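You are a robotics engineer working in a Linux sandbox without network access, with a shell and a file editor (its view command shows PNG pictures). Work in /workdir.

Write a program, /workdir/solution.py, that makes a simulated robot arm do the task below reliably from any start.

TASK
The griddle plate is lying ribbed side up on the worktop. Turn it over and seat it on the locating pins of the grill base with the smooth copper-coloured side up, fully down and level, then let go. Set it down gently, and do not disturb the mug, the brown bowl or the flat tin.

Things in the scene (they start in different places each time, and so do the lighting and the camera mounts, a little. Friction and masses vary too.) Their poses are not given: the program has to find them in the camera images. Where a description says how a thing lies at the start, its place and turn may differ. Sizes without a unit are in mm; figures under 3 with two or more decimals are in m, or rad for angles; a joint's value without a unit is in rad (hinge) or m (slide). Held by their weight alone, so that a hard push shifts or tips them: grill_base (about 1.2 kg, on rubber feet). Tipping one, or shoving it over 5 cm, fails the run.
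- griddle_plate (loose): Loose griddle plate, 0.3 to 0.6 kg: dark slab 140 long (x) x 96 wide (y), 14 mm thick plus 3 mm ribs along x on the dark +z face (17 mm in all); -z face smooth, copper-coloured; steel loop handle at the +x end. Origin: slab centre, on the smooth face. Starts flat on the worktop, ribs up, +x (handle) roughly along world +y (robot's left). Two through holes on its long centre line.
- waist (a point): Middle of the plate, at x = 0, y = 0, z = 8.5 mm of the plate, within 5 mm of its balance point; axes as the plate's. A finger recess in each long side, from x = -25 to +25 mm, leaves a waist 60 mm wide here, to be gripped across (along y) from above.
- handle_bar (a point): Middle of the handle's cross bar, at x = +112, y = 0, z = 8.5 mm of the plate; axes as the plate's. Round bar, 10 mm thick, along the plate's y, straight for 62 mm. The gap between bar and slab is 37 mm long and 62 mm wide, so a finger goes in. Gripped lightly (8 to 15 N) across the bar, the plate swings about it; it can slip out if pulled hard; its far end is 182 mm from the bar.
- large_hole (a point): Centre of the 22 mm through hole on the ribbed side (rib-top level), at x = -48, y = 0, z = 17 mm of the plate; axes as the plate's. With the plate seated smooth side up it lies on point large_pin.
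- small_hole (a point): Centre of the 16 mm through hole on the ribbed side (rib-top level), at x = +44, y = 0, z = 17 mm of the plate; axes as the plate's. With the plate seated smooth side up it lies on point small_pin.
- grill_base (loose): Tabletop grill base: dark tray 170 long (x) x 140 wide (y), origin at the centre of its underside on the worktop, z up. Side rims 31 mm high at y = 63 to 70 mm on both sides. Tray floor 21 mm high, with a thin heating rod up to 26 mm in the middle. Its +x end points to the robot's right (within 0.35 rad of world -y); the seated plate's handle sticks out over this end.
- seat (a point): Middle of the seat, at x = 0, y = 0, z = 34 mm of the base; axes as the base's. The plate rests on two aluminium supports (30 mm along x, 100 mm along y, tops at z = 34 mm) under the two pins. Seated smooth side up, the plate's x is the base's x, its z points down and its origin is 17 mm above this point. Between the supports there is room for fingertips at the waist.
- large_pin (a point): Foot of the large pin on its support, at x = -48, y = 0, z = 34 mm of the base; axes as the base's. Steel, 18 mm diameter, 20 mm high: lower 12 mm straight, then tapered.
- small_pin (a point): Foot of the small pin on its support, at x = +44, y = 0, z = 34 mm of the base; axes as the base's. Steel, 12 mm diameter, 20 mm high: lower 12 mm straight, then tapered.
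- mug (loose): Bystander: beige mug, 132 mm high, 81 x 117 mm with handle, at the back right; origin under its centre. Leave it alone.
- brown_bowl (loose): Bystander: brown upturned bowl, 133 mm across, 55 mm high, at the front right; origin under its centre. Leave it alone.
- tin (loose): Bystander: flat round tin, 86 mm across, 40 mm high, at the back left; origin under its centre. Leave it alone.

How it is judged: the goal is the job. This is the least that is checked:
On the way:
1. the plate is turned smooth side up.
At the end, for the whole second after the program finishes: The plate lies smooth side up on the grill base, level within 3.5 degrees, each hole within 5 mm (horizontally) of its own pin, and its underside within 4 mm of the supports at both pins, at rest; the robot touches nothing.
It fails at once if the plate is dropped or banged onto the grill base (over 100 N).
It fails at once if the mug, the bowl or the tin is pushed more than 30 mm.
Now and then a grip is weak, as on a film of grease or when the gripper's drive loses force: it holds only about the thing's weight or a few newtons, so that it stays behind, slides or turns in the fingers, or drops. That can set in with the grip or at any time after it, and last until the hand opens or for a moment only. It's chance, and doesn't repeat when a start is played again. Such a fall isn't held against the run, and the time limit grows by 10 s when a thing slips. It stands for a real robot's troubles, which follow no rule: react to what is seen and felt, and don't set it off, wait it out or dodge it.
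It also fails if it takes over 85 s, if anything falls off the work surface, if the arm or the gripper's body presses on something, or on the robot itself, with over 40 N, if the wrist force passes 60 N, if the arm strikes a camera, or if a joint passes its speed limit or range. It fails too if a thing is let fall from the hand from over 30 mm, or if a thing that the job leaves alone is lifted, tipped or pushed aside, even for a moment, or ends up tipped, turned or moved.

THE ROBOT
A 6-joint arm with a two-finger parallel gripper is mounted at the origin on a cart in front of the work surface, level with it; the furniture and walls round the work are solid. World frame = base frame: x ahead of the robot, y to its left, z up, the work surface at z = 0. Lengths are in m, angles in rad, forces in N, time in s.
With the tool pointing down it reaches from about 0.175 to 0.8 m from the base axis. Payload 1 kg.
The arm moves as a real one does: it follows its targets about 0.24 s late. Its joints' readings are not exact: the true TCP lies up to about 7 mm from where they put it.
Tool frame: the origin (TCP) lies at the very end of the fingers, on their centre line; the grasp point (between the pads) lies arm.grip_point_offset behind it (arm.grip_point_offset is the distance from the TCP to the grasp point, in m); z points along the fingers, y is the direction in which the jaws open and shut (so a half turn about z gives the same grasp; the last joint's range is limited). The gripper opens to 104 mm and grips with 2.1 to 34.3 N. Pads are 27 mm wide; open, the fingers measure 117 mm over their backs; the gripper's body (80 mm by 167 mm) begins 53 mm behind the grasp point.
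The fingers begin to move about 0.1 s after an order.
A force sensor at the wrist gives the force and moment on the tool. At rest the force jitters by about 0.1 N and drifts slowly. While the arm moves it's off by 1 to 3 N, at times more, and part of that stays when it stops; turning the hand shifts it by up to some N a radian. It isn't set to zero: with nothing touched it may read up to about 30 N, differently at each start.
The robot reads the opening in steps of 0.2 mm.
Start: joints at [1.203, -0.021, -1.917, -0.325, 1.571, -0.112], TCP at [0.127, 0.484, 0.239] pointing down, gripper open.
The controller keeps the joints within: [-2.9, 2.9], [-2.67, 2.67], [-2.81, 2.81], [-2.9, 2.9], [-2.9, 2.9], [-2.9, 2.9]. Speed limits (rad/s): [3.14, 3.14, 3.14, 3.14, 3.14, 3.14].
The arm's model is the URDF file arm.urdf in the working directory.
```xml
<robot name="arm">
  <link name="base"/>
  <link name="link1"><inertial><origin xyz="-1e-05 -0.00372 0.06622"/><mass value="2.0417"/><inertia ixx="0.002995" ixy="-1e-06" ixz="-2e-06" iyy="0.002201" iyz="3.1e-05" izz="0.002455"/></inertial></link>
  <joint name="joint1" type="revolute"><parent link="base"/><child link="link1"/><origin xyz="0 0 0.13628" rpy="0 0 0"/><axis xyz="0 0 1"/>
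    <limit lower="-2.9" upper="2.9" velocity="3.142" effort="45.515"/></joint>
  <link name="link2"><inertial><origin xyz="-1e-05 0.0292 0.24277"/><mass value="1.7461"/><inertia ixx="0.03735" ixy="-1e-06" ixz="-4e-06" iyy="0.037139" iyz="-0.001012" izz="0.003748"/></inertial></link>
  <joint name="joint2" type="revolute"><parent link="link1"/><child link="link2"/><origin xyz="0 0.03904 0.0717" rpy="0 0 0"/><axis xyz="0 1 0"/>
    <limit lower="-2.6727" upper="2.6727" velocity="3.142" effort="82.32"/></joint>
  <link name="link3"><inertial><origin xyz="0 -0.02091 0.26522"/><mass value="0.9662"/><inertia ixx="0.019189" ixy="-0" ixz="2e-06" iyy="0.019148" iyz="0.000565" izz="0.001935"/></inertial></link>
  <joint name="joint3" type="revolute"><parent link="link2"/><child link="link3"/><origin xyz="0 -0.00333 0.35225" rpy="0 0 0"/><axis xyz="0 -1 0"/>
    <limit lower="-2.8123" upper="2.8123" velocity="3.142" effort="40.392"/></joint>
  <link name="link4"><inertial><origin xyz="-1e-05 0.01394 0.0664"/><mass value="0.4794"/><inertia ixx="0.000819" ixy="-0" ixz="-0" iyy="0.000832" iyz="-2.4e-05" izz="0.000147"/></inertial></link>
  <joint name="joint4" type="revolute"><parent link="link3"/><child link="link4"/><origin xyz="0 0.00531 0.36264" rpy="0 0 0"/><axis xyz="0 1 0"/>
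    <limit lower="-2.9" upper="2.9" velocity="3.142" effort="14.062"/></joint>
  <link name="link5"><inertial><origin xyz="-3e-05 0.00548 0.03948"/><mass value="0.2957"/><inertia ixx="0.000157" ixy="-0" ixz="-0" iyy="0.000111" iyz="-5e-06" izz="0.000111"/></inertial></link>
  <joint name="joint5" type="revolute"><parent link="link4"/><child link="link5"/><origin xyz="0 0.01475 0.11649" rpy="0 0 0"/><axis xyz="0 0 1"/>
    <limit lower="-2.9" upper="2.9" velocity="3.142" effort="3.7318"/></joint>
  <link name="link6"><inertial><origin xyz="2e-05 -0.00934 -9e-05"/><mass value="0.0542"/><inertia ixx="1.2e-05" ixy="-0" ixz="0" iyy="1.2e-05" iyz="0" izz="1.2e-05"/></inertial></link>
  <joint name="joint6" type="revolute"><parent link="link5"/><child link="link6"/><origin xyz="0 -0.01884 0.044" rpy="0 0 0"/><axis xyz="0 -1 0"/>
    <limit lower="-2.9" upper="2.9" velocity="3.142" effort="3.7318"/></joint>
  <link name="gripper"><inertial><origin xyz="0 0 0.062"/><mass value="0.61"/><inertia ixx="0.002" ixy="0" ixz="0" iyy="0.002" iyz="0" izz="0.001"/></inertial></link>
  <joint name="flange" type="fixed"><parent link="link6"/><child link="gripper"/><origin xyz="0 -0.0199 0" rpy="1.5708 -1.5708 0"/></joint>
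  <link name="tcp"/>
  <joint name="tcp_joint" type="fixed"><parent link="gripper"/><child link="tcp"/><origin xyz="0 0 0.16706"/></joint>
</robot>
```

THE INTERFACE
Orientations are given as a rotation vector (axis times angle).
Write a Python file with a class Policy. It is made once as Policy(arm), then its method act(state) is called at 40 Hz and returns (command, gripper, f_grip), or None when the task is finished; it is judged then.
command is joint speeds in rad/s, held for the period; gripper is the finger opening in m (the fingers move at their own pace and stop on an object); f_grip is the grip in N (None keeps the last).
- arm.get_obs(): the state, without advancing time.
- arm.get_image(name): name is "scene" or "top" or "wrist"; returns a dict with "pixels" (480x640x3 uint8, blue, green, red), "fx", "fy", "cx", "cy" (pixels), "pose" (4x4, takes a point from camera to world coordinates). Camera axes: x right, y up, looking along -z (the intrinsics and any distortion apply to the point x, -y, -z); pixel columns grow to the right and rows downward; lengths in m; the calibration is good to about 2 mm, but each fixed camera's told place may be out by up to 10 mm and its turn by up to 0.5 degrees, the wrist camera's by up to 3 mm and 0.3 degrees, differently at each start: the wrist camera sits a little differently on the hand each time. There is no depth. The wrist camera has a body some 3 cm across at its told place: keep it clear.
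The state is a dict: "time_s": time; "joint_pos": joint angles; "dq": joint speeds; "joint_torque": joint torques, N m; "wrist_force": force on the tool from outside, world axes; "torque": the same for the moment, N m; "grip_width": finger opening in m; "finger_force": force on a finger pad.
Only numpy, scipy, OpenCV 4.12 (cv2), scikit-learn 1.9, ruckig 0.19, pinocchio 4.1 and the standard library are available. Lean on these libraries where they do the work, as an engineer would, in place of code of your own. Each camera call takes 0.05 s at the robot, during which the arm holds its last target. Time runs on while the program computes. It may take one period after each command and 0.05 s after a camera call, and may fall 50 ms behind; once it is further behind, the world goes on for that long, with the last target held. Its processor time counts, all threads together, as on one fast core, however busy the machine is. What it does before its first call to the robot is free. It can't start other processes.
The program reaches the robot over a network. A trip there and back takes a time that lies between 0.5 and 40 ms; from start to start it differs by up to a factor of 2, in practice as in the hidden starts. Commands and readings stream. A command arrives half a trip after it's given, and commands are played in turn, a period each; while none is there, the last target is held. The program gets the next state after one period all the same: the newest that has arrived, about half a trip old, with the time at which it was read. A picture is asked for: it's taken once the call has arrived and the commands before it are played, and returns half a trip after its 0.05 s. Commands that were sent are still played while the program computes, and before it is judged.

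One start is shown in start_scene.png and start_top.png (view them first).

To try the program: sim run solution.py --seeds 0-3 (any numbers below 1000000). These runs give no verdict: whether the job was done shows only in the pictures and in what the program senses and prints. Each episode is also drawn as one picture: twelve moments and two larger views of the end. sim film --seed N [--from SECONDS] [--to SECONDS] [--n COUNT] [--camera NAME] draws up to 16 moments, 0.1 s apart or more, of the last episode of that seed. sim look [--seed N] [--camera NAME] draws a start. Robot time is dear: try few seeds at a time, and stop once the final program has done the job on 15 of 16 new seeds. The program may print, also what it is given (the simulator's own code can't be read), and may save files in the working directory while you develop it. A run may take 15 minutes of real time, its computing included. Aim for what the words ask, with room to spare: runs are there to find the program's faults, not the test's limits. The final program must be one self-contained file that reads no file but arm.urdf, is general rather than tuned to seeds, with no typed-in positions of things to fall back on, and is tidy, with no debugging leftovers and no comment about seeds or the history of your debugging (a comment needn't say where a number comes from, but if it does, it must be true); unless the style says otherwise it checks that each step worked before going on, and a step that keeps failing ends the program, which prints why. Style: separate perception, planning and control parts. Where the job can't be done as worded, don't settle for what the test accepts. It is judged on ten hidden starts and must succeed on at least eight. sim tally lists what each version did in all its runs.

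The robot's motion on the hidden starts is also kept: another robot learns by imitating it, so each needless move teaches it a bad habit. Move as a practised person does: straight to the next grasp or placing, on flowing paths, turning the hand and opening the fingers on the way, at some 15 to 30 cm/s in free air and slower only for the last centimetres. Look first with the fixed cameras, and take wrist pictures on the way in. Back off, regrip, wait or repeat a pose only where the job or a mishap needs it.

View /workdir/start_scene.png

View /workdir/start_top.png

```bash
cd /workdir; ls -la; sim --help; nproc; python3 --version
```

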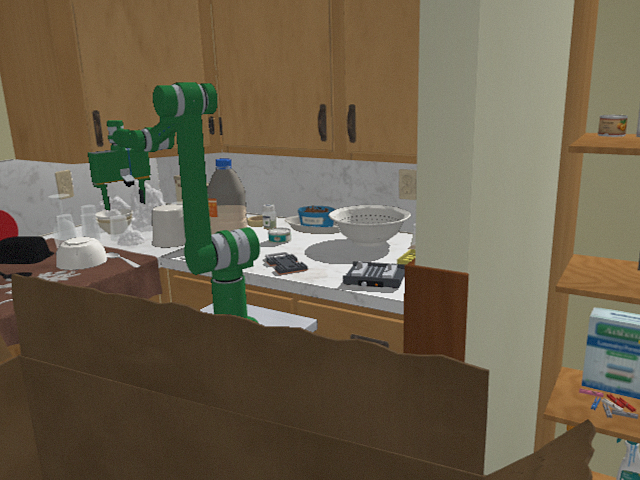

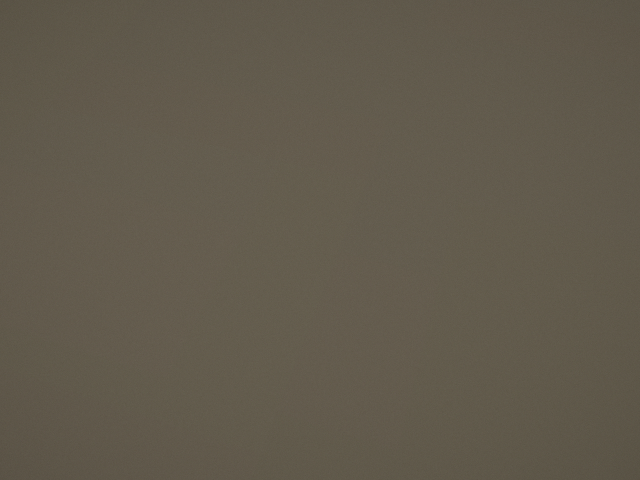

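```text
total 856
drwxr-xr-x  3 agent agent   4096 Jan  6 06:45 .
drwxr-xr-x 23 root  root    4096 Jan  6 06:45 ..
-rw-r--r--  1 agent agent   3043 Jan  1  1970 arm.urdf
drwxr-xr-x  2 agent agent   4096 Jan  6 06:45 pics
-rw-r--r--  1 agent agent 506359 Jan  1  1970 start_scene.png
-rw-r--r--  1 agent agent 351064 Jan  1  1970 start_top.png
usage: sim [-h] {run,look,film,tally} ...

positional arguments:
  {run,look,film,tally}

options:
  -h, --help            show this help message and exit
4
Python 3.13.15
```

```bash
cd /workdir; for c in run look film tally; do sim $c --help; done; ls pics
cat > probe.py <<'E'
import numpy as np, cv2, pickle, os, time
class Policy:
    def __init__(s, arm):
        s.arm=arm
        print([a for a in dir(arm) if not a.startswith('_')], arm.grip_point_offset)
    def act(s, st):
        print(st)
        out={}
        for n in ['scene','top','wrist']:
            im=s.arm.get_image(n); out[n]=im
            print(n,{k:(np.round(v,4) if k!='pixels' else None) for k,v in im.items()})
        out['st']=st
        os.makedirs('d',exist_ok=True)
        pickle.dump(out,open('d/p%d.pkl'%len(os.listdir('d')),'wb'))
        return None
E
sim run probe.py --seeds 0; ls d pics
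```

```text
usage: sim run [-h] [--seeds SEEDS] [--film] program

positional arguments:
  program

options:
  -h, --help     show this help message and exit
  --seeds SEEDS
  --film
usage: sim look [-h] [--seed SEED] [--camera CAMERA]

options:
  -h, --help       show this help message and exit
  --seed SEED
  --camera CAMERA
usage: sim film [-h] [--seed SEED] [--from START] [--to STOP] [--n N]
                [--camera CAMERA]

options:
  -h, --help       show this help message and exit
  --seed SEED
  --from START
  --to STOP
  --n N
  --camera CAMERA
usage: sim tally [-h] [program]

positional arguments:
  program

options:
  -h, --help  show this help message and exit
seed 0: ran (1.45 s)
  peaks (forces smoothed over 0.04 s; joint_speed as a share of its limit): {'wrist_N': 0.01, 'joint_speed': 0.0}
  printed:
    ['MotionError', 'get_image', 'get_obs', 'grip_point_offset'] 0.0115
    {'time_s': 0.0, 'joint_pos': array([ 1.20323398, -0.01917041, -1.91654821, -0.32010765,  1.57238257,
           -0.11183655]), 'dq': array([ 0.0004494 , -0.00025909, -0.00123764, -0.0011936 , -0.00113821,
            0.0001586 ]), 'joint_torque': array([ 2.76506609e-02, -8.37758187e+00,  1.01757392e+01, -1.89083730e+00,
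           -9.02427887e-03,  1.35871901e-02]), 'wrist_force': array([  6.37998584,  12.35438286, -20.69946255]), 'torque': array([ 0.31642999, -0.38771732, -0.13282899]), 'finger_force': 0.0, 'grip_width': 0.103739}
    scene {'pixels': None, 'fx': np.float64(580.5171), 'fy': np.float64(580.5171), 'cx': np.float64(329.0296), 'cy': np.float64(245.7563), 'pose': array([[ 0.4956,  0.2591, -0.829 , -1.0327],
           [-0.8679,  0.1101, -0.4844, -0.9193],
           [-0.0342,  0.9595,  0.2795,  0.5836],
           [ 0.    ,  0.    ,  0.    ,  1.    ]])}
    top {'pixels': None, 'fx': np.float64(577.5077), 'fy': np.float64(577.5077), 'cx': np.float64(335.3527), 'cy': np.float64(229.0051), 'pose': array([[ 0.301 ,  0.7463, -0.5937, -0.5045],
           [-0.9536,  0.2374, -0.1851, -0.3028],
           [ 0.0028,  0.6218,  0.7831,  1.4693],
           [ 0.    ,  0.    ,  0.    ,  1.    ]])}
    wrist {'pixels': None, 'fx': np.float64(529.1453), 'fy': np.float64(529.1453), 'cx': np.float64(324.1426), 'cy': np.float64(238.462), 'pose': array([[ 0.9674,  0.2426,  0.0731,  0.1611],
           [-0.2533,  0.9281,  0.2728,  0.5499],
           [-0.0017, -0.2824,  0.9593,  0.3832],
           [ 0.    ,  0.    ,  0.    ,  1.    ]])}
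1 run
d:
p0.pkl

pics:
```

```bash
cd /workdir; for s in 1 2 3; do sim look --seed $s; done; sim look --seed 1 --camera top;  sim look --seed 2 --camera top; sim look --seed 1 --camera wrist; ls pics . ; python3 -c "
import pickle,cv2,numpy as np
d=pickle.load(open('d/p0.pkl','rb'))
cv2.imwrite('t.png',np.vstack([np.hstack([d['wrist']['pixels'],d['top']['pixels']]),cv2.resize(d['scene']['pixels'][180:300,180:500],None,fx=4,fy=4,interpolation=cv2.INTER_CUBIC)]))
"
```

View /workdir/t.png

```text
picture: /workdir/pics/look_1.png
picture: /workdir/pics/look_2.png
picture: /workdir/pics/look_3.png
picture: /workdir/pics/look_4.png
picture: /workdir/pics/look_5.png
picture: /workdir/pics/look_6.png
.:
arm.urdf
d
pics
probe.py
start_scene.png
start_top.png

pics:
look_1.png
look_2.png
look_3.png
look_4.png
look_5.png
look_6.png
```

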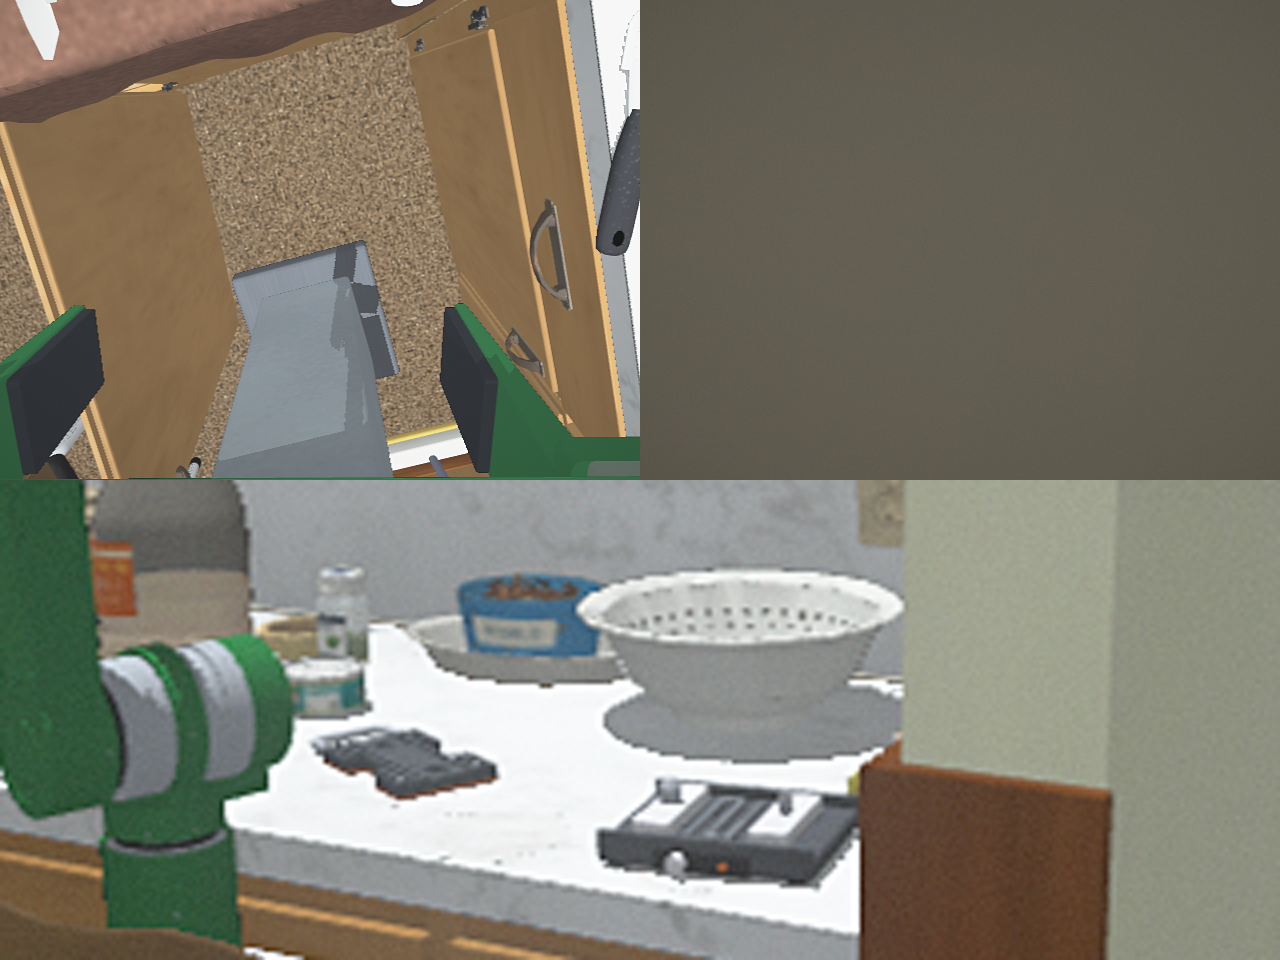

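```bash
cd /workdir; python3 -c "
import cv2,numpy as np
I=[cv2.imread('pics/look_%d.png'%i) for i in range(1,7)]
print([i.shape for i in I])
I=[cv2.resize(i,(640,480)) for i in I]
cv2.imwrite('t.png',np.vstack([np.hstack(I[:3]),np.hstack(I[3:])]))
"
```

View /workdir/t.png

```text
[(480, 640, 3), (480, 640, 3), (480, 640, 3), (480, 640, 3), (480, 640, 3), (480, 640, 3)]
```

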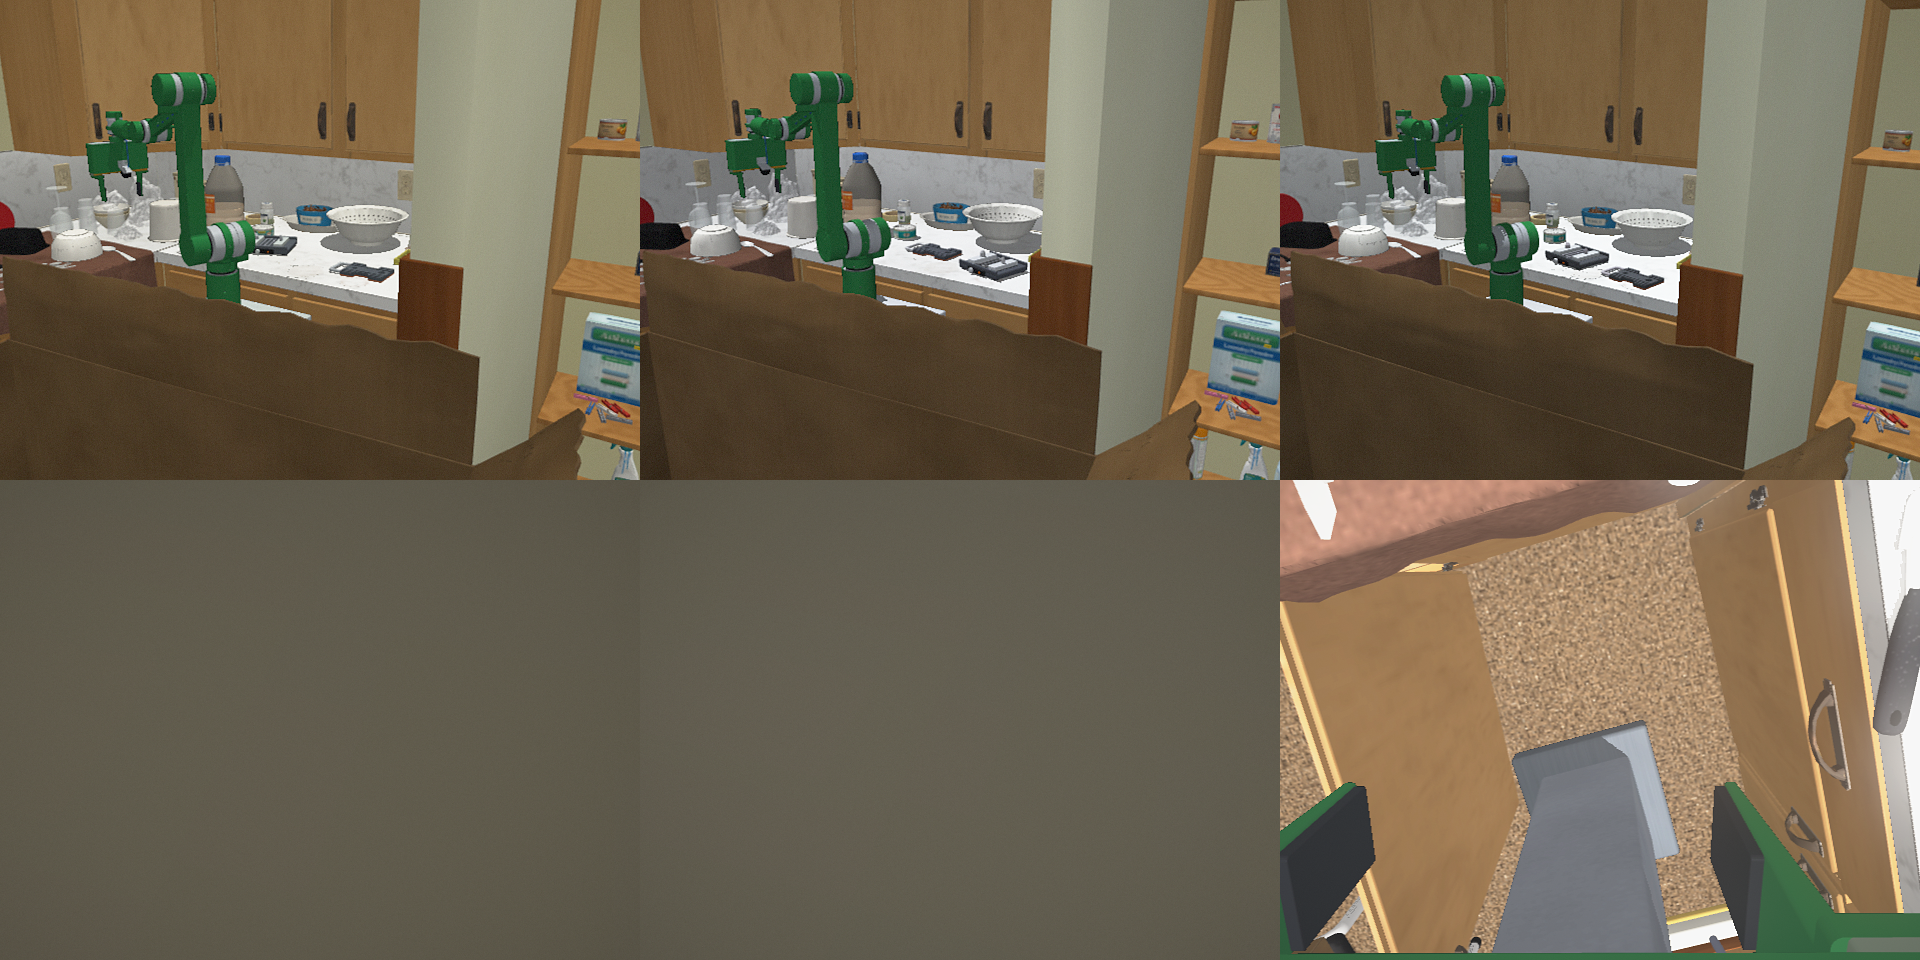

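```bash
cd /workdir; cat > kin.py <<'E'
import numpy as np, pinocchio as pin, cv2
m=pin.buildModelFromUrdf('arm.urdf'); D=m.createData(); F=m.getFrameId('tcp')
def fk(q):
    pin.framesForwardKinematics(m,D,np.asarray(q,float)); return D.oMf[F].homogeneous.copy()
def ik(T,q):
    q=np.array(q,float)
    for i in range(100):
        A=fk(q); e=np.r_[T[:3,3]-A[:3,3],pin.log3(T[:3,:3]@A[:3,:3].T)]
        if np.linalg.norm(e)<1e-7: break
        J=pin.computeFrameJacobian(m,D,q,F,pin.LOCAL_WORLD_ALIGNED)
        d=J.T@np.linalg.solve(J@J.T+1e-5*np.eye(6),e); q+=d*min(1,.3/np.abs(d).max())
    return q
def proj(im,P):
    T=im['pose']; c=(P-T[:3,3])@T[:3,:3]
    return np.stack([im['cx']+im['fx']*c[...,0]/-c[...,2], im['cy']+im['fy']*-c[...,1]/-c[...,2]],-1)
def ortho(im,x0,x1,y0,y1,res,z=0):
    X,Y=np.meshgrid(np.arange(x1,x0,-res),np.arange(y1,y0,-res),indexing='ij')
    uv=proj(im,np.stack([X,Y,0*X+z],-1)).astype(np.float32)
    o=cv2.remap(im['pixels'],uv[...,0],uv[...,1],cv2.INTER_LINEAR)
    for x in np.arange(np.ceil(x0*10)/10,x1,.1):
        for y in np.arange(np.ceil(y0*10)/10,y1,.1):
            p=(int((y1-y)/res),int((x1-x)/res)); cv2.circle(o,p,2,(0,0,255),-1); cv2.putText(o,'%.1f,%.1f'%(x,y),p,0,.3,(0,0,255))
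    return o
E
python3 -c "
from kin import *
import pickle
np.set_printoptions(precision=4,suppress=True)
d=pickle.load(open('d/p0.pkl','rb'))
T=fk(d['st']['joint_pos']);print(T);print(np.linalg.inv(T)@d['wrist']['pose'])
for i in range(1,7): print(D.oMi[i].translation)
cv2.imwrite('t.png',ortho(d['scene'],0,1,-.6,.8,.0012))
"
```

View /workdir/t.png

```text
[[ 0.2529  0.9675 -0.0038  0.1258]
 [ 0.9675 -0.253  -0.0055  0.4829]
 [-0.0063 -0.0023 -1.      0.237 ]
 [ 0.      0.      0.      1.    ]]
[[-0.0004  0.961   0.2764  0.0728]
 [ 1.      0.0005 -0.0005  0.0168]
 [-0.0006  0.2764 -0.961  -0.1467]
 [ 0.      0.      0.      1.    ]]
[0.     0.     0.1363]
[-0.0364  0.014   0.208 ]
[-0.0358  0.0065  0.5602]
[0.0827 0.329  0.4438]
[0.1108 0.443  0.4431]
[0.1266 0.4839 0.4239]
```

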